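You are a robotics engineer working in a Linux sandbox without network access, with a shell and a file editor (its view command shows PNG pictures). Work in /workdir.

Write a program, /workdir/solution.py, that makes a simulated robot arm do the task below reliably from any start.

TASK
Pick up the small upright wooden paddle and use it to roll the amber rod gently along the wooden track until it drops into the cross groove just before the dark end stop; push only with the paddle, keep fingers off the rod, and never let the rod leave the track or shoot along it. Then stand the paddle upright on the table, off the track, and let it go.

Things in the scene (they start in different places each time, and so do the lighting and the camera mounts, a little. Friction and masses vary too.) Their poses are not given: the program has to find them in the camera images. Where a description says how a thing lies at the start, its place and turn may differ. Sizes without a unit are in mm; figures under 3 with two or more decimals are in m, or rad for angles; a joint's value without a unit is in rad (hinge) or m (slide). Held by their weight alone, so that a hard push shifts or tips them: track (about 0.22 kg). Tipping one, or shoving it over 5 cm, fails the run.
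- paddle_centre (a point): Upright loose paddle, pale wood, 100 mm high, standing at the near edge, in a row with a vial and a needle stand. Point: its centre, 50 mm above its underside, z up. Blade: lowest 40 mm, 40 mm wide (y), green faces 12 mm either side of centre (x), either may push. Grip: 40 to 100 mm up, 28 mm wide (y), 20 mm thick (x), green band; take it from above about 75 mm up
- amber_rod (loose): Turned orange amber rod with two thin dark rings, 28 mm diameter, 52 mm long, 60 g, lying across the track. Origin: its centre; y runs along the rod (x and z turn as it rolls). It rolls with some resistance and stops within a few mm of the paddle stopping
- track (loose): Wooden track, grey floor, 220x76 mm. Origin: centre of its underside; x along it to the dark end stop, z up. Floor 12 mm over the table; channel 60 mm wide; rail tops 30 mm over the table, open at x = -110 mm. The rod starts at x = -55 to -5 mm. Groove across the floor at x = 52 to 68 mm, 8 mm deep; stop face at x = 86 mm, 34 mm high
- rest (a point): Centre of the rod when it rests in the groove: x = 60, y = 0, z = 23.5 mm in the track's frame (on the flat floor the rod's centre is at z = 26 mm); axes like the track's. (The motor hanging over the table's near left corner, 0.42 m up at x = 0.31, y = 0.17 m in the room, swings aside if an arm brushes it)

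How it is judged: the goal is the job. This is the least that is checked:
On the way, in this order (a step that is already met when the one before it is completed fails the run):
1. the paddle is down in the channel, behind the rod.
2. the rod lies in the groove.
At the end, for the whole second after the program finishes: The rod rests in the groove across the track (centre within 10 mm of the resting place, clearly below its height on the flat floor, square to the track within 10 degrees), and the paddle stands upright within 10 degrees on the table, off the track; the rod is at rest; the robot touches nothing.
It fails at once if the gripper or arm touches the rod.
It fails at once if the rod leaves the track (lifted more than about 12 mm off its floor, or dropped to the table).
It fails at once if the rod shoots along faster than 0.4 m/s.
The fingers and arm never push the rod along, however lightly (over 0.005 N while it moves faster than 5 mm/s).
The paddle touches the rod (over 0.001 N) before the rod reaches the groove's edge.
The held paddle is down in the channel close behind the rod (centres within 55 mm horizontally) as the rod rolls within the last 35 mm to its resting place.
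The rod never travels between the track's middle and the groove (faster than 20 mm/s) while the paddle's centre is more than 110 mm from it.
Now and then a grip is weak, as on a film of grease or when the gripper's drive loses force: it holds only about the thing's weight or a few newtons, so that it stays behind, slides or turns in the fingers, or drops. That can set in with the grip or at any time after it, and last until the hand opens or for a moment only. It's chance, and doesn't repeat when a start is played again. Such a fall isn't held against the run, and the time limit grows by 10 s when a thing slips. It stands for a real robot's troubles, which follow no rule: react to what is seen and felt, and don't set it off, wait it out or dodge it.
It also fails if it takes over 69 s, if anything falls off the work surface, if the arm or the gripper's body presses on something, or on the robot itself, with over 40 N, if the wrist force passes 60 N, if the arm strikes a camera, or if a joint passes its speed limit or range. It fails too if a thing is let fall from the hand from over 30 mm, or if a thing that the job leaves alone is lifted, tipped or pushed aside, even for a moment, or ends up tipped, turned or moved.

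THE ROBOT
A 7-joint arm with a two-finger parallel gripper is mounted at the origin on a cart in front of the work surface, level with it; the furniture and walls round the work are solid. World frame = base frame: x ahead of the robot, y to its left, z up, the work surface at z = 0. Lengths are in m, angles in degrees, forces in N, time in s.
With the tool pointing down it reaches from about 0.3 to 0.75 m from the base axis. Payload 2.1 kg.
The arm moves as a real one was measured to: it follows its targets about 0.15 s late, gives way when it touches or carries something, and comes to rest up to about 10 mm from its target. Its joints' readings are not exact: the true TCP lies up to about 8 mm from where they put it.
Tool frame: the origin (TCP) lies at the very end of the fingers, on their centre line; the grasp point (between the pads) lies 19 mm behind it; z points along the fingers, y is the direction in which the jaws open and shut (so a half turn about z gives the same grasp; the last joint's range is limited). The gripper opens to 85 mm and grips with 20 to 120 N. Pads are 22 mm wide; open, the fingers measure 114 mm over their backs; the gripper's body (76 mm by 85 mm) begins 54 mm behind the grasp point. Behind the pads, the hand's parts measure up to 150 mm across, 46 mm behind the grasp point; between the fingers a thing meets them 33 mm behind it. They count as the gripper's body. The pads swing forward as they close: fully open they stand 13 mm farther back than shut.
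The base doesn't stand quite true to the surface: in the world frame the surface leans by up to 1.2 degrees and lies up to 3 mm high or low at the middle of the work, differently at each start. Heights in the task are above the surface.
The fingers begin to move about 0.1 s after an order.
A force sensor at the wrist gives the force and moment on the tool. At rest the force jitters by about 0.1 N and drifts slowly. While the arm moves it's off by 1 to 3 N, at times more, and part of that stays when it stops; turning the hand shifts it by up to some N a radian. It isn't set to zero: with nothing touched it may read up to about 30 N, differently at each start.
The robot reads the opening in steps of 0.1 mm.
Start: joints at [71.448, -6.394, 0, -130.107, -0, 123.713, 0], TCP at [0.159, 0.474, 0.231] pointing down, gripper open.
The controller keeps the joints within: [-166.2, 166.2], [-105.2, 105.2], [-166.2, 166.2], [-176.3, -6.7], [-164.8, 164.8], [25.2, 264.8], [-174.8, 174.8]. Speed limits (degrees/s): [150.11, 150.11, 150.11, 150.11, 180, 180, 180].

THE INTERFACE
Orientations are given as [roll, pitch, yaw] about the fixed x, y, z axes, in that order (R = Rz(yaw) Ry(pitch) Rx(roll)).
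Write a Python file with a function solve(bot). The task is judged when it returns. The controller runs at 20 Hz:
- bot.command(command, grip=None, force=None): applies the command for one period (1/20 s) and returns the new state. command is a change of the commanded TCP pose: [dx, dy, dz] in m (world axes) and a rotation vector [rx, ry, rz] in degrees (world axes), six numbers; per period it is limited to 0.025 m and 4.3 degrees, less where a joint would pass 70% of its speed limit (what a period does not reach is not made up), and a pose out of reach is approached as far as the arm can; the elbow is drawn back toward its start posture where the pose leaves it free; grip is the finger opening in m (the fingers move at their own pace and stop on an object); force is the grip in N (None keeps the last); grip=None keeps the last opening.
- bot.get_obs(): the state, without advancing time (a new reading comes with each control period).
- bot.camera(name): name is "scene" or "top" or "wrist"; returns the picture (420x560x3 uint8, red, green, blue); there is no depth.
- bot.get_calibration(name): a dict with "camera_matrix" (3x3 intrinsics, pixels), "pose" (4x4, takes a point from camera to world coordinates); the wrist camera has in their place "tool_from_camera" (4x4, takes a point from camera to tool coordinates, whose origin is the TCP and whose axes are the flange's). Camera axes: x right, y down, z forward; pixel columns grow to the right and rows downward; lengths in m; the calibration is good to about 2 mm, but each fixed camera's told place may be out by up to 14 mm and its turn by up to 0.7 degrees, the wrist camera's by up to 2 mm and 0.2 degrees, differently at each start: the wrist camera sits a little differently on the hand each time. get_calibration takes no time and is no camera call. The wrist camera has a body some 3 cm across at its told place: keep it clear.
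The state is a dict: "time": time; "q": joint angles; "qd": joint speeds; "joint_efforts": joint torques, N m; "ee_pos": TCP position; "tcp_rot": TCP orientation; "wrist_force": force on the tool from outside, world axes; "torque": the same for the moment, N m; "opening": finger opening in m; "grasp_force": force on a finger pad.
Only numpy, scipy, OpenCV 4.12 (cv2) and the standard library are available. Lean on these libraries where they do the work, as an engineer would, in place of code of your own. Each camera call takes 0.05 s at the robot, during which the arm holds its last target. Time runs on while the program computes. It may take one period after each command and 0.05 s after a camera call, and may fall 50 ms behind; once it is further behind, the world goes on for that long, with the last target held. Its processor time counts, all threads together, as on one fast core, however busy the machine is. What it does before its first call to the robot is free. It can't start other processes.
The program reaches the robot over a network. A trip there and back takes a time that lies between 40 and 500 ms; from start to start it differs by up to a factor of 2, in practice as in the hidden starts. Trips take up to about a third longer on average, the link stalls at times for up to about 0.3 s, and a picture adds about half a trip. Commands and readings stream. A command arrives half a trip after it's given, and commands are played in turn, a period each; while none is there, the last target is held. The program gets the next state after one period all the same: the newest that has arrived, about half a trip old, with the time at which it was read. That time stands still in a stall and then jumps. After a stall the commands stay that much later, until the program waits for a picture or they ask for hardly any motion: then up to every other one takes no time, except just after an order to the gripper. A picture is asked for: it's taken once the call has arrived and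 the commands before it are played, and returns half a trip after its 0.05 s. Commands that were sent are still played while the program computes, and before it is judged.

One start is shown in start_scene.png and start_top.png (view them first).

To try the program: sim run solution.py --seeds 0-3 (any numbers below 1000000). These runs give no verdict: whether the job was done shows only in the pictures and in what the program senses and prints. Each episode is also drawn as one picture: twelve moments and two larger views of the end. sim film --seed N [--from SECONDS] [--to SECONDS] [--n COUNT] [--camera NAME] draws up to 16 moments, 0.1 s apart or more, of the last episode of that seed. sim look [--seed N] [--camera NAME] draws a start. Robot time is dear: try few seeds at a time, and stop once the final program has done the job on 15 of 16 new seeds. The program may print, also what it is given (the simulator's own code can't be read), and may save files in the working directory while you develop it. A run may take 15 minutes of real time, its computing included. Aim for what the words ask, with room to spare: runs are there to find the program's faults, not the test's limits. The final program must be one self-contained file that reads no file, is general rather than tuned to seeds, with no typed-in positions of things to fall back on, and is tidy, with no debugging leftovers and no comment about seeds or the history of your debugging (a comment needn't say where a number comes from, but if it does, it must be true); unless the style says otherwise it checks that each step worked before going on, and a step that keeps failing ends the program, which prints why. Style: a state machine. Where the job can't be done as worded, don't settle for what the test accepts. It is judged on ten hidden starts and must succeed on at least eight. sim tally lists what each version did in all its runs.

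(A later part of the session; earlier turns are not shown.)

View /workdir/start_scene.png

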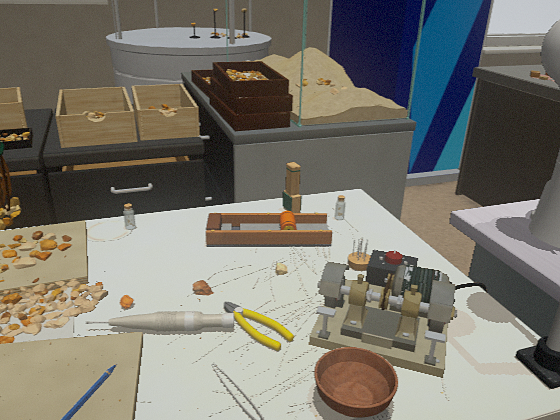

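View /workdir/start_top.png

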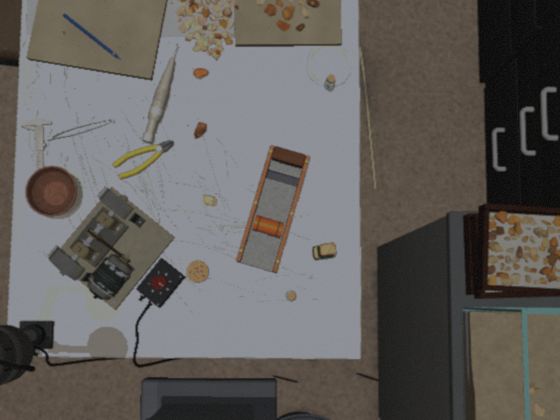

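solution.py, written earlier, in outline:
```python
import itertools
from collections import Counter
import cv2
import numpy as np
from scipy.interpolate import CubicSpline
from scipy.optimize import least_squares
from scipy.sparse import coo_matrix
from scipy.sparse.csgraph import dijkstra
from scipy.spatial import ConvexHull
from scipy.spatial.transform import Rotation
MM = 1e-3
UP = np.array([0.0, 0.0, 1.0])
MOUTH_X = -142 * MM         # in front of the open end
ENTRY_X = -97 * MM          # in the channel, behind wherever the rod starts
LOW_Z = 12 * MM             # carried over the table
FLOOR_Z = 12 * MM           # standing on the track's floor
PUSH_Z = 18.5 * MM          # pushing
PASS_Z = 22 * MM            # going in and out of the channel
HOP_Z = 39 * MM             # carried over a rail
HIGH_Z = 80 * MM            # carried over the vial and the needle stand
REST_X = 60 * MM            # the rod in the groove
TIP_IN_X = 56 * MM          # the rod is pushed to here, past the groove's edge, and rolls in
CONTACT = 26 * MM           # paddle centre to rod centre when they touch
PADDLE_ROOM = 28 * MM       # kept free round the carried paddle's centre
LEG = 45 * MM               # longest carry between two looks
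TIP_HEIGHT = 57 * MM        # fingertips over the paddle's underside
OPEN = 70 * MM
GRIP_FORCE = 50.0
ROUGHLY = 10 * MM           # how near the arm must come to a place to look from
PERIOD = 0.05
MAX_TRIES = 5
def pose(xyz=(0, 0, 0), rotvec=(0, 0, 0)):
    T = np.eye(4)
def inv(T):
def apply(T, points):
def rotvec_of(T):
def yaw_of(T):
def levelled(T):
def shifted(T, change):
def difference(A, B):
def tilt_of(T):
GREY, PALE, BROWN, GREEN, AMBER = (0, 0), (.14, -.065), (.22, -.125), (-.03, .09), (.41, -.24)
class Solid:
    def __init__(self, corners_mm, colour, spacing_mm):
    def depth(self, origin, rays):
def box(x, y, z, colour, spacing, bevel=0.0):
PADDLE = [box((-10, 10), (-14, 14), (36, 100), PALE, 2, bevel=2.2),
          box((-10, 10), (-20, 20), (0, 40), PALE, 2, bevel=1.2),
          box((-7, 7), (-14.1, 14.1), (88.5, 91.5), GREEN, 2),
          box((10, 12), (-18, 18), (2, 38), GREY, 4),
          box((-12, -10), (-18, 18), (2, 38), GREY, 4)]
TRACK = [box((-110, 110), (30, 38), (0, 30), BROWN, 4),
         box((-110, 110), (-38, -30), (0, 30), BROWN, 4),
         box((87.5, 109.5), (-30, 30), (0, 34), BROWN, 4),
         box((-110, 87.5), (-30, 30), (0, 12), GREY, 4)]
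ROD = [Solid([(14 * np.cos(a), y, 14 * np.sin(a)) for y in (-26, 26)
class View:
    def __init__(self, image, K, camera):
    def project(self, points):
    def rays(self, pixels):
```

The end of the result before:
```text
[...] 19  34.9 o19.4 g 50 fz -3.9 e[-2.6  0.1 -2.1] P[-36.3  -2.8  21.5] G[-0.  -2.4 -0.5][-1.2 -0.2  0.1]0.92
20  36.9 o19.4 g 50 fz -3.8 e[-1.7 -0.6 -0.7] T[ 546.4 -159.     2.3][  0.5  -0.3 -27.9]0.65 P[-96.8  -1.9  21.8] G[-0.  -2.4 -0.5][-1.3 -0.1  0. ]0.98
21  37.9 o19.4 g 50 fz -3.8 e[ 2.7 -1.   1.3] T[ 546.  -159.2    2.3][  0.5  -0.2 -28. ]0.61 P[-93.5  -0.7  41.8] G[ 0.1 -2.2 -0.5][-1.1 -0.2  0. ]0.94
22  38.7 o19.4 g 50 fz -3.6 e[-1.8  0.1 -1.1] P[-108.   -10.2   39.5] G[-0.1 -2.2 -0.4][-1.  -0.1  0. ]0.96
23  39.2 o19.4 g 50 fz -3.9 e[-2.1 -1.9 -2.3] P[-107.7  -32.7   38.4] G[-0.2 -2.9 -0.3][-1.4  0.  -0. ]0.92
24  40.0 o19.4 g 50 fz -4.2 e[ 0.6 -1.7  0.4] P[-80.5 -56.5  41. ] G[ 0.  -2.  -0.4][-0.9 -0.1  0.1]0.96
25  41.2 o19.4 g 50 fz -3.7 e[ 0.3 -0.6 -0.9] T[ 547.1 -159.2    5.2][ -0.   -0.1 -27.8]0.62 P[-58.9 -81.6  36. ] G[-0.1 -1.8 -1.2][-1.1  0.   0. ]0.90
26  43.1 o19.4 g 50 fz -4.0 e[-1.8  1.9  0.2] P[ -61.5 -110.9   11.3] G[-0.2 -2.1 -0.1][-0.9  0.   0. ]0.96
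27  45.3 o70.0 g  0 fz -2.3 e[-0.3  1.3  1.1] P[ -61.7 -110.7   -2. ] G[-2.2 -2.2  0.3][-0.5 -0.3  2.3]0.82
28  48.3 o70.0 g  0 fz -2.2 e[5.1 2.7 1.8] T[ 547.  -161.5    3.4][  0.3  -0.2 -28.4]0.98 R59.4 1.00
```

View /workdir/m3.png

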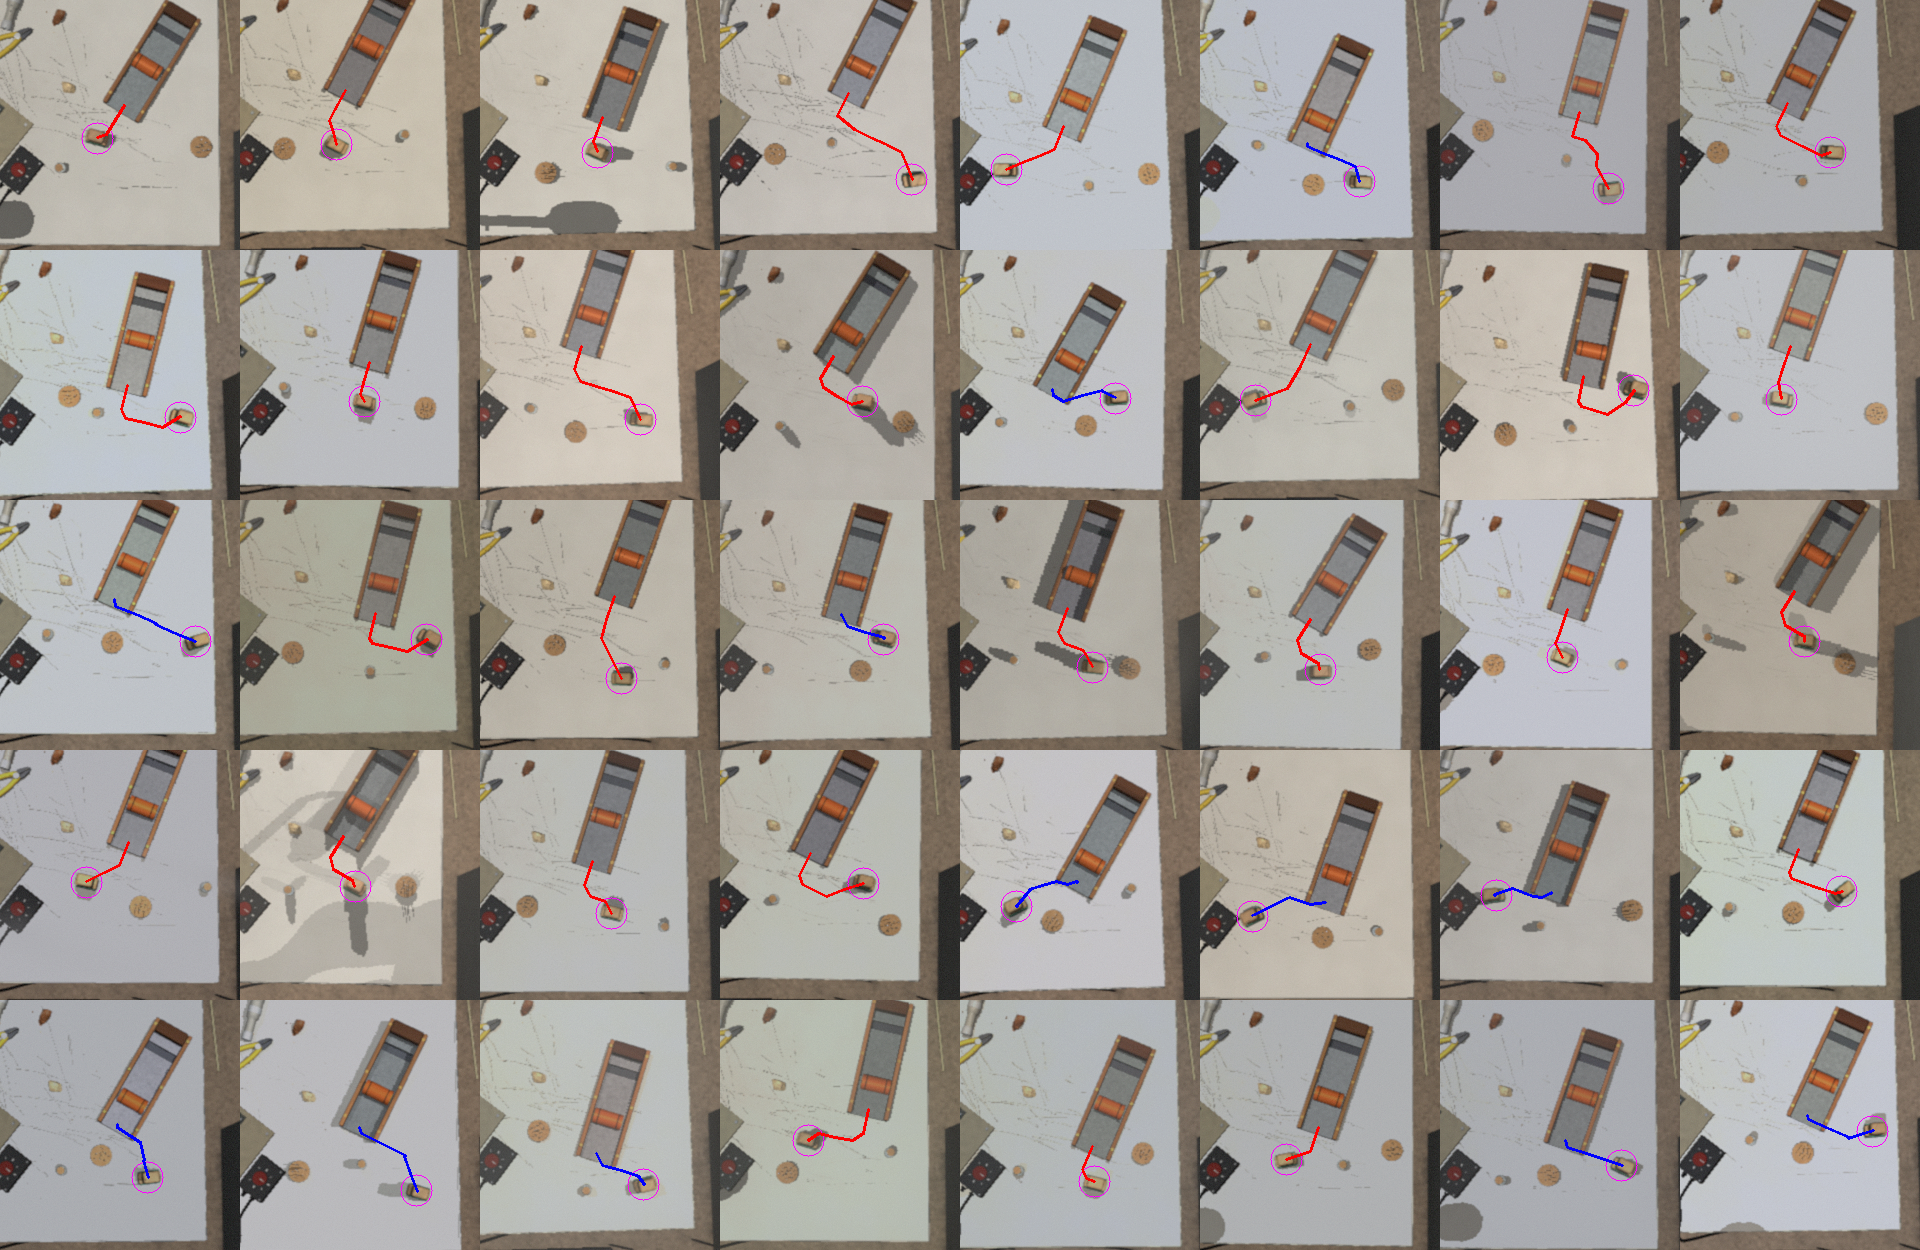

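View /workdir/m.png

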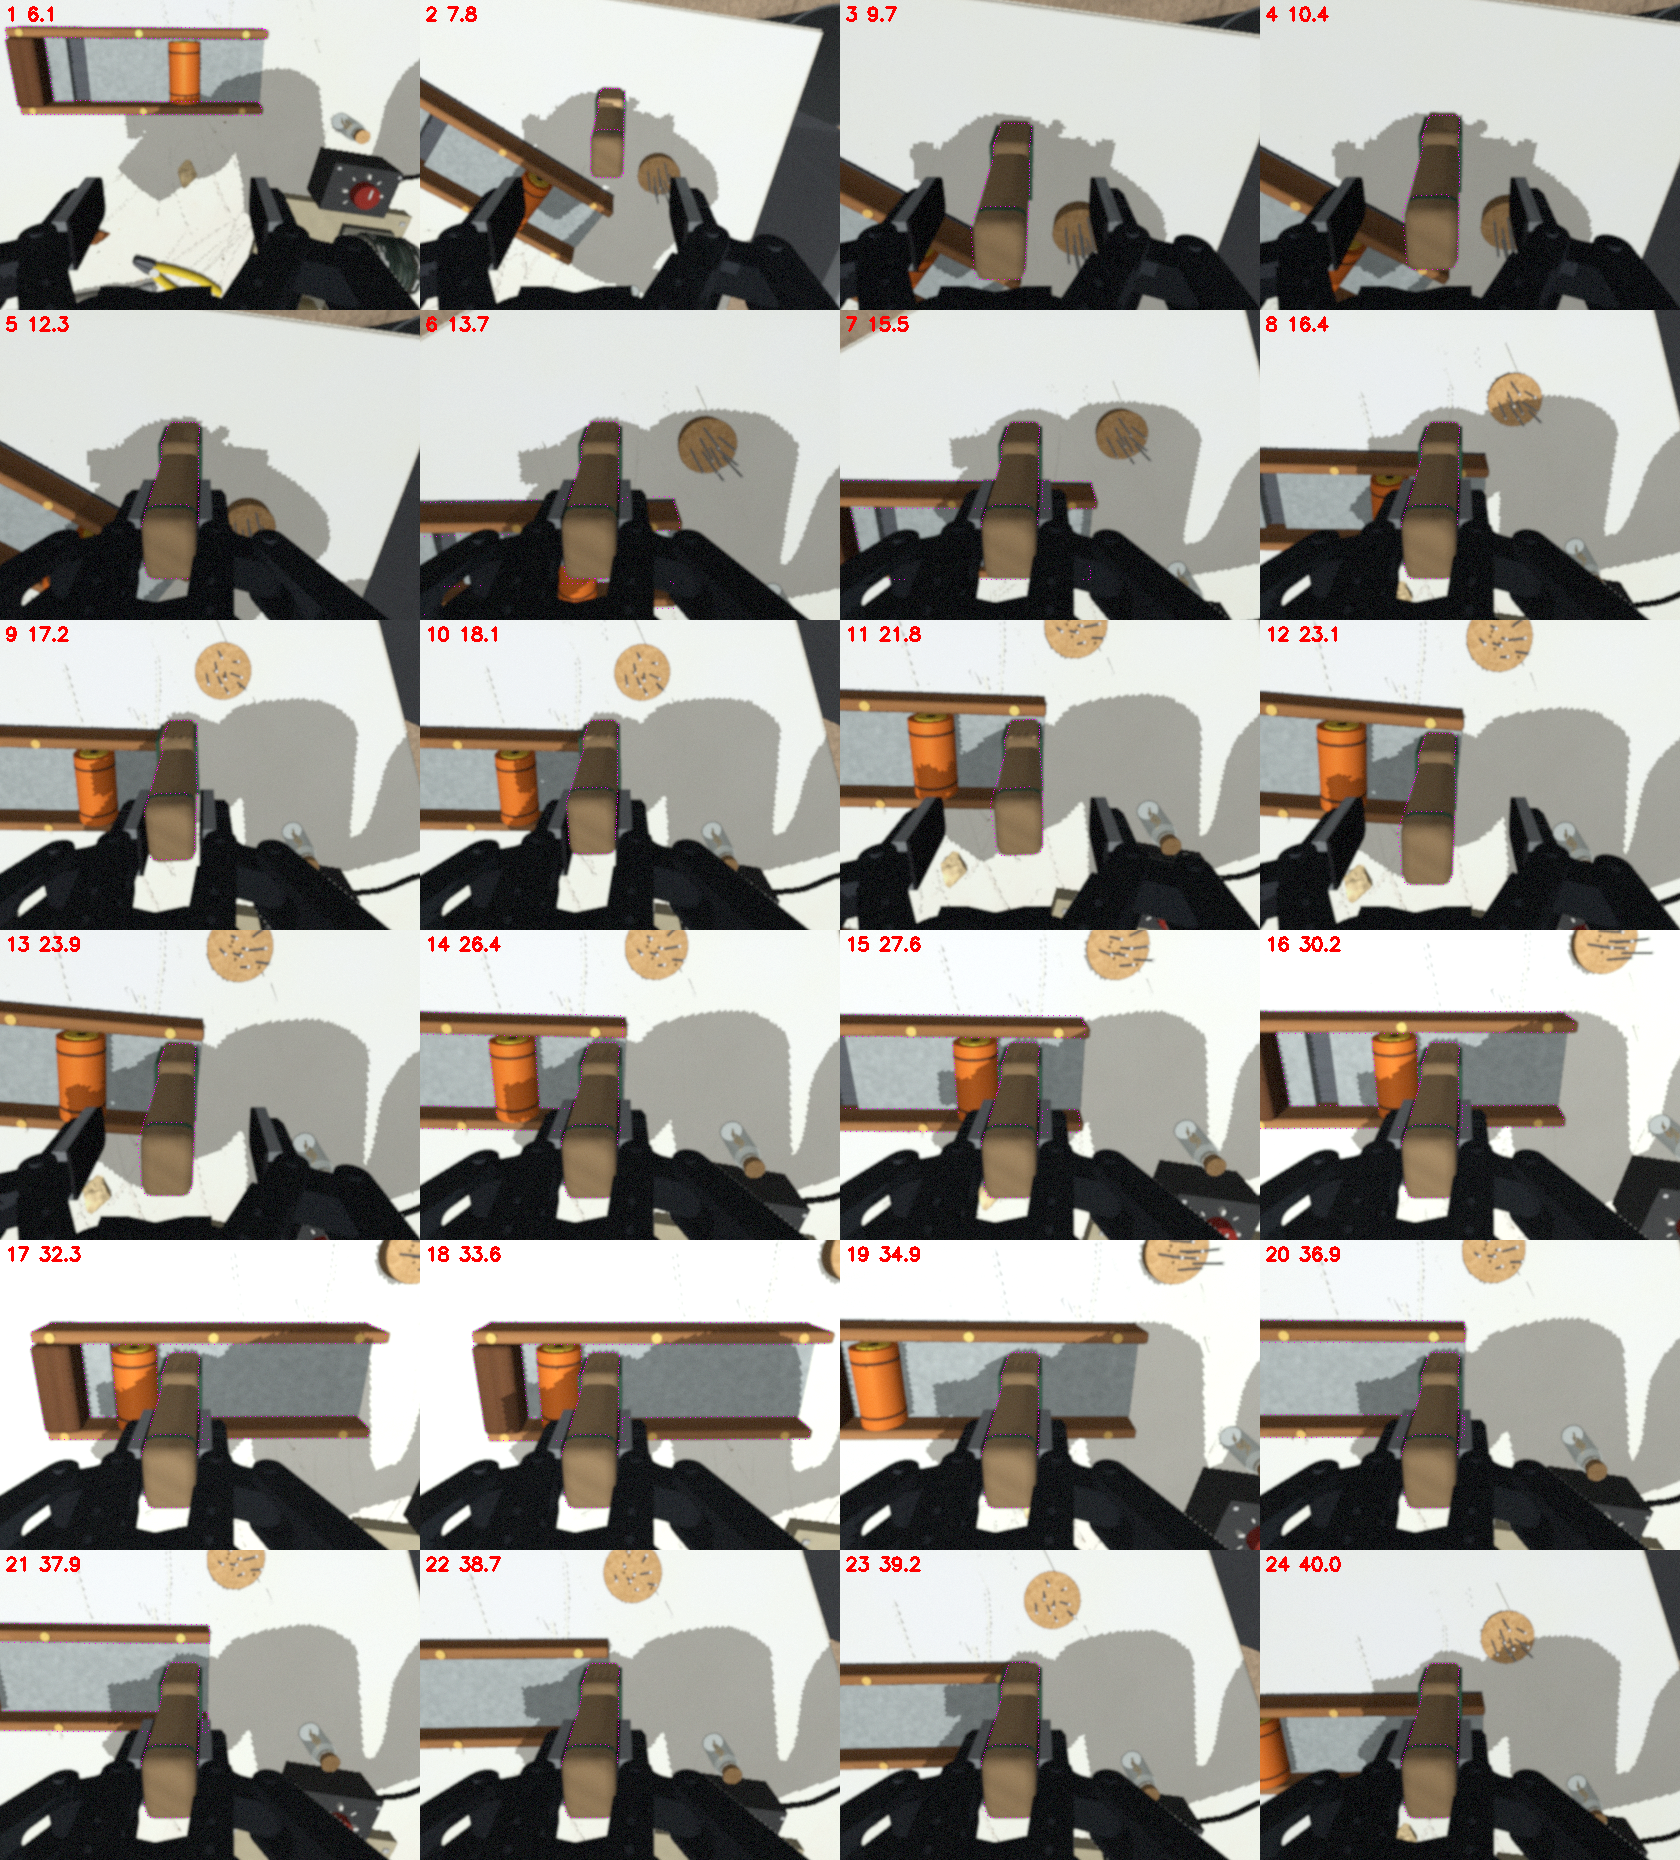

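```bash
cd /workdir; cat > t13.py <<'E'
import pickle,sys
from solution import *
O=[]
for f,i,k in eval(sys.argv[1]):
    L=pickle.load(open(f'd/{f}.pkl','rb'));r=L['looks'][i];v=View(r['im'],r['K'],r['cam']);b={'T':L['looks'][1]['fits'][0][1]};b.update({k:T for k,T,s in r['fits']})
    m,ot=(PADDLE,[(TRACK,b['T'])]) if k=='P' else (TRACK,[(PADDLE,b['P'])])
    pts,n,st=v.outline(m,b[k],ot);px=v.project(apply(b[k],pts));off,f=v.find_edges(px,n,st,3)
    o=cv2.resize(cv2.convertScaleAbs(r['im'][...,::-1],alpha=1.5),None,fx=3,fy=3,interpolation=cv2.INTER_CUBIC)
    for a,q,d in zip(px,f,off): cv2.circle(o,tuple((a*3+1).astype(int).tolist()),2,(0,0,255) if not q else (0,255,0) if abs(d)<1.5 else (0,255,255),-1)
    O.append(o[150*3:385*3,:310*3])
cv2.imwrite('m.png',np.vstack([np.hstack(O[:2]),np.hstack(O[2:])]))
E
python3 t13.py "[('r_87127',16,'T'),('r_50116',14,'T'),('r_50116',3,'P'),('r_50116',4,'P')]"
```

View /workdir/m.png

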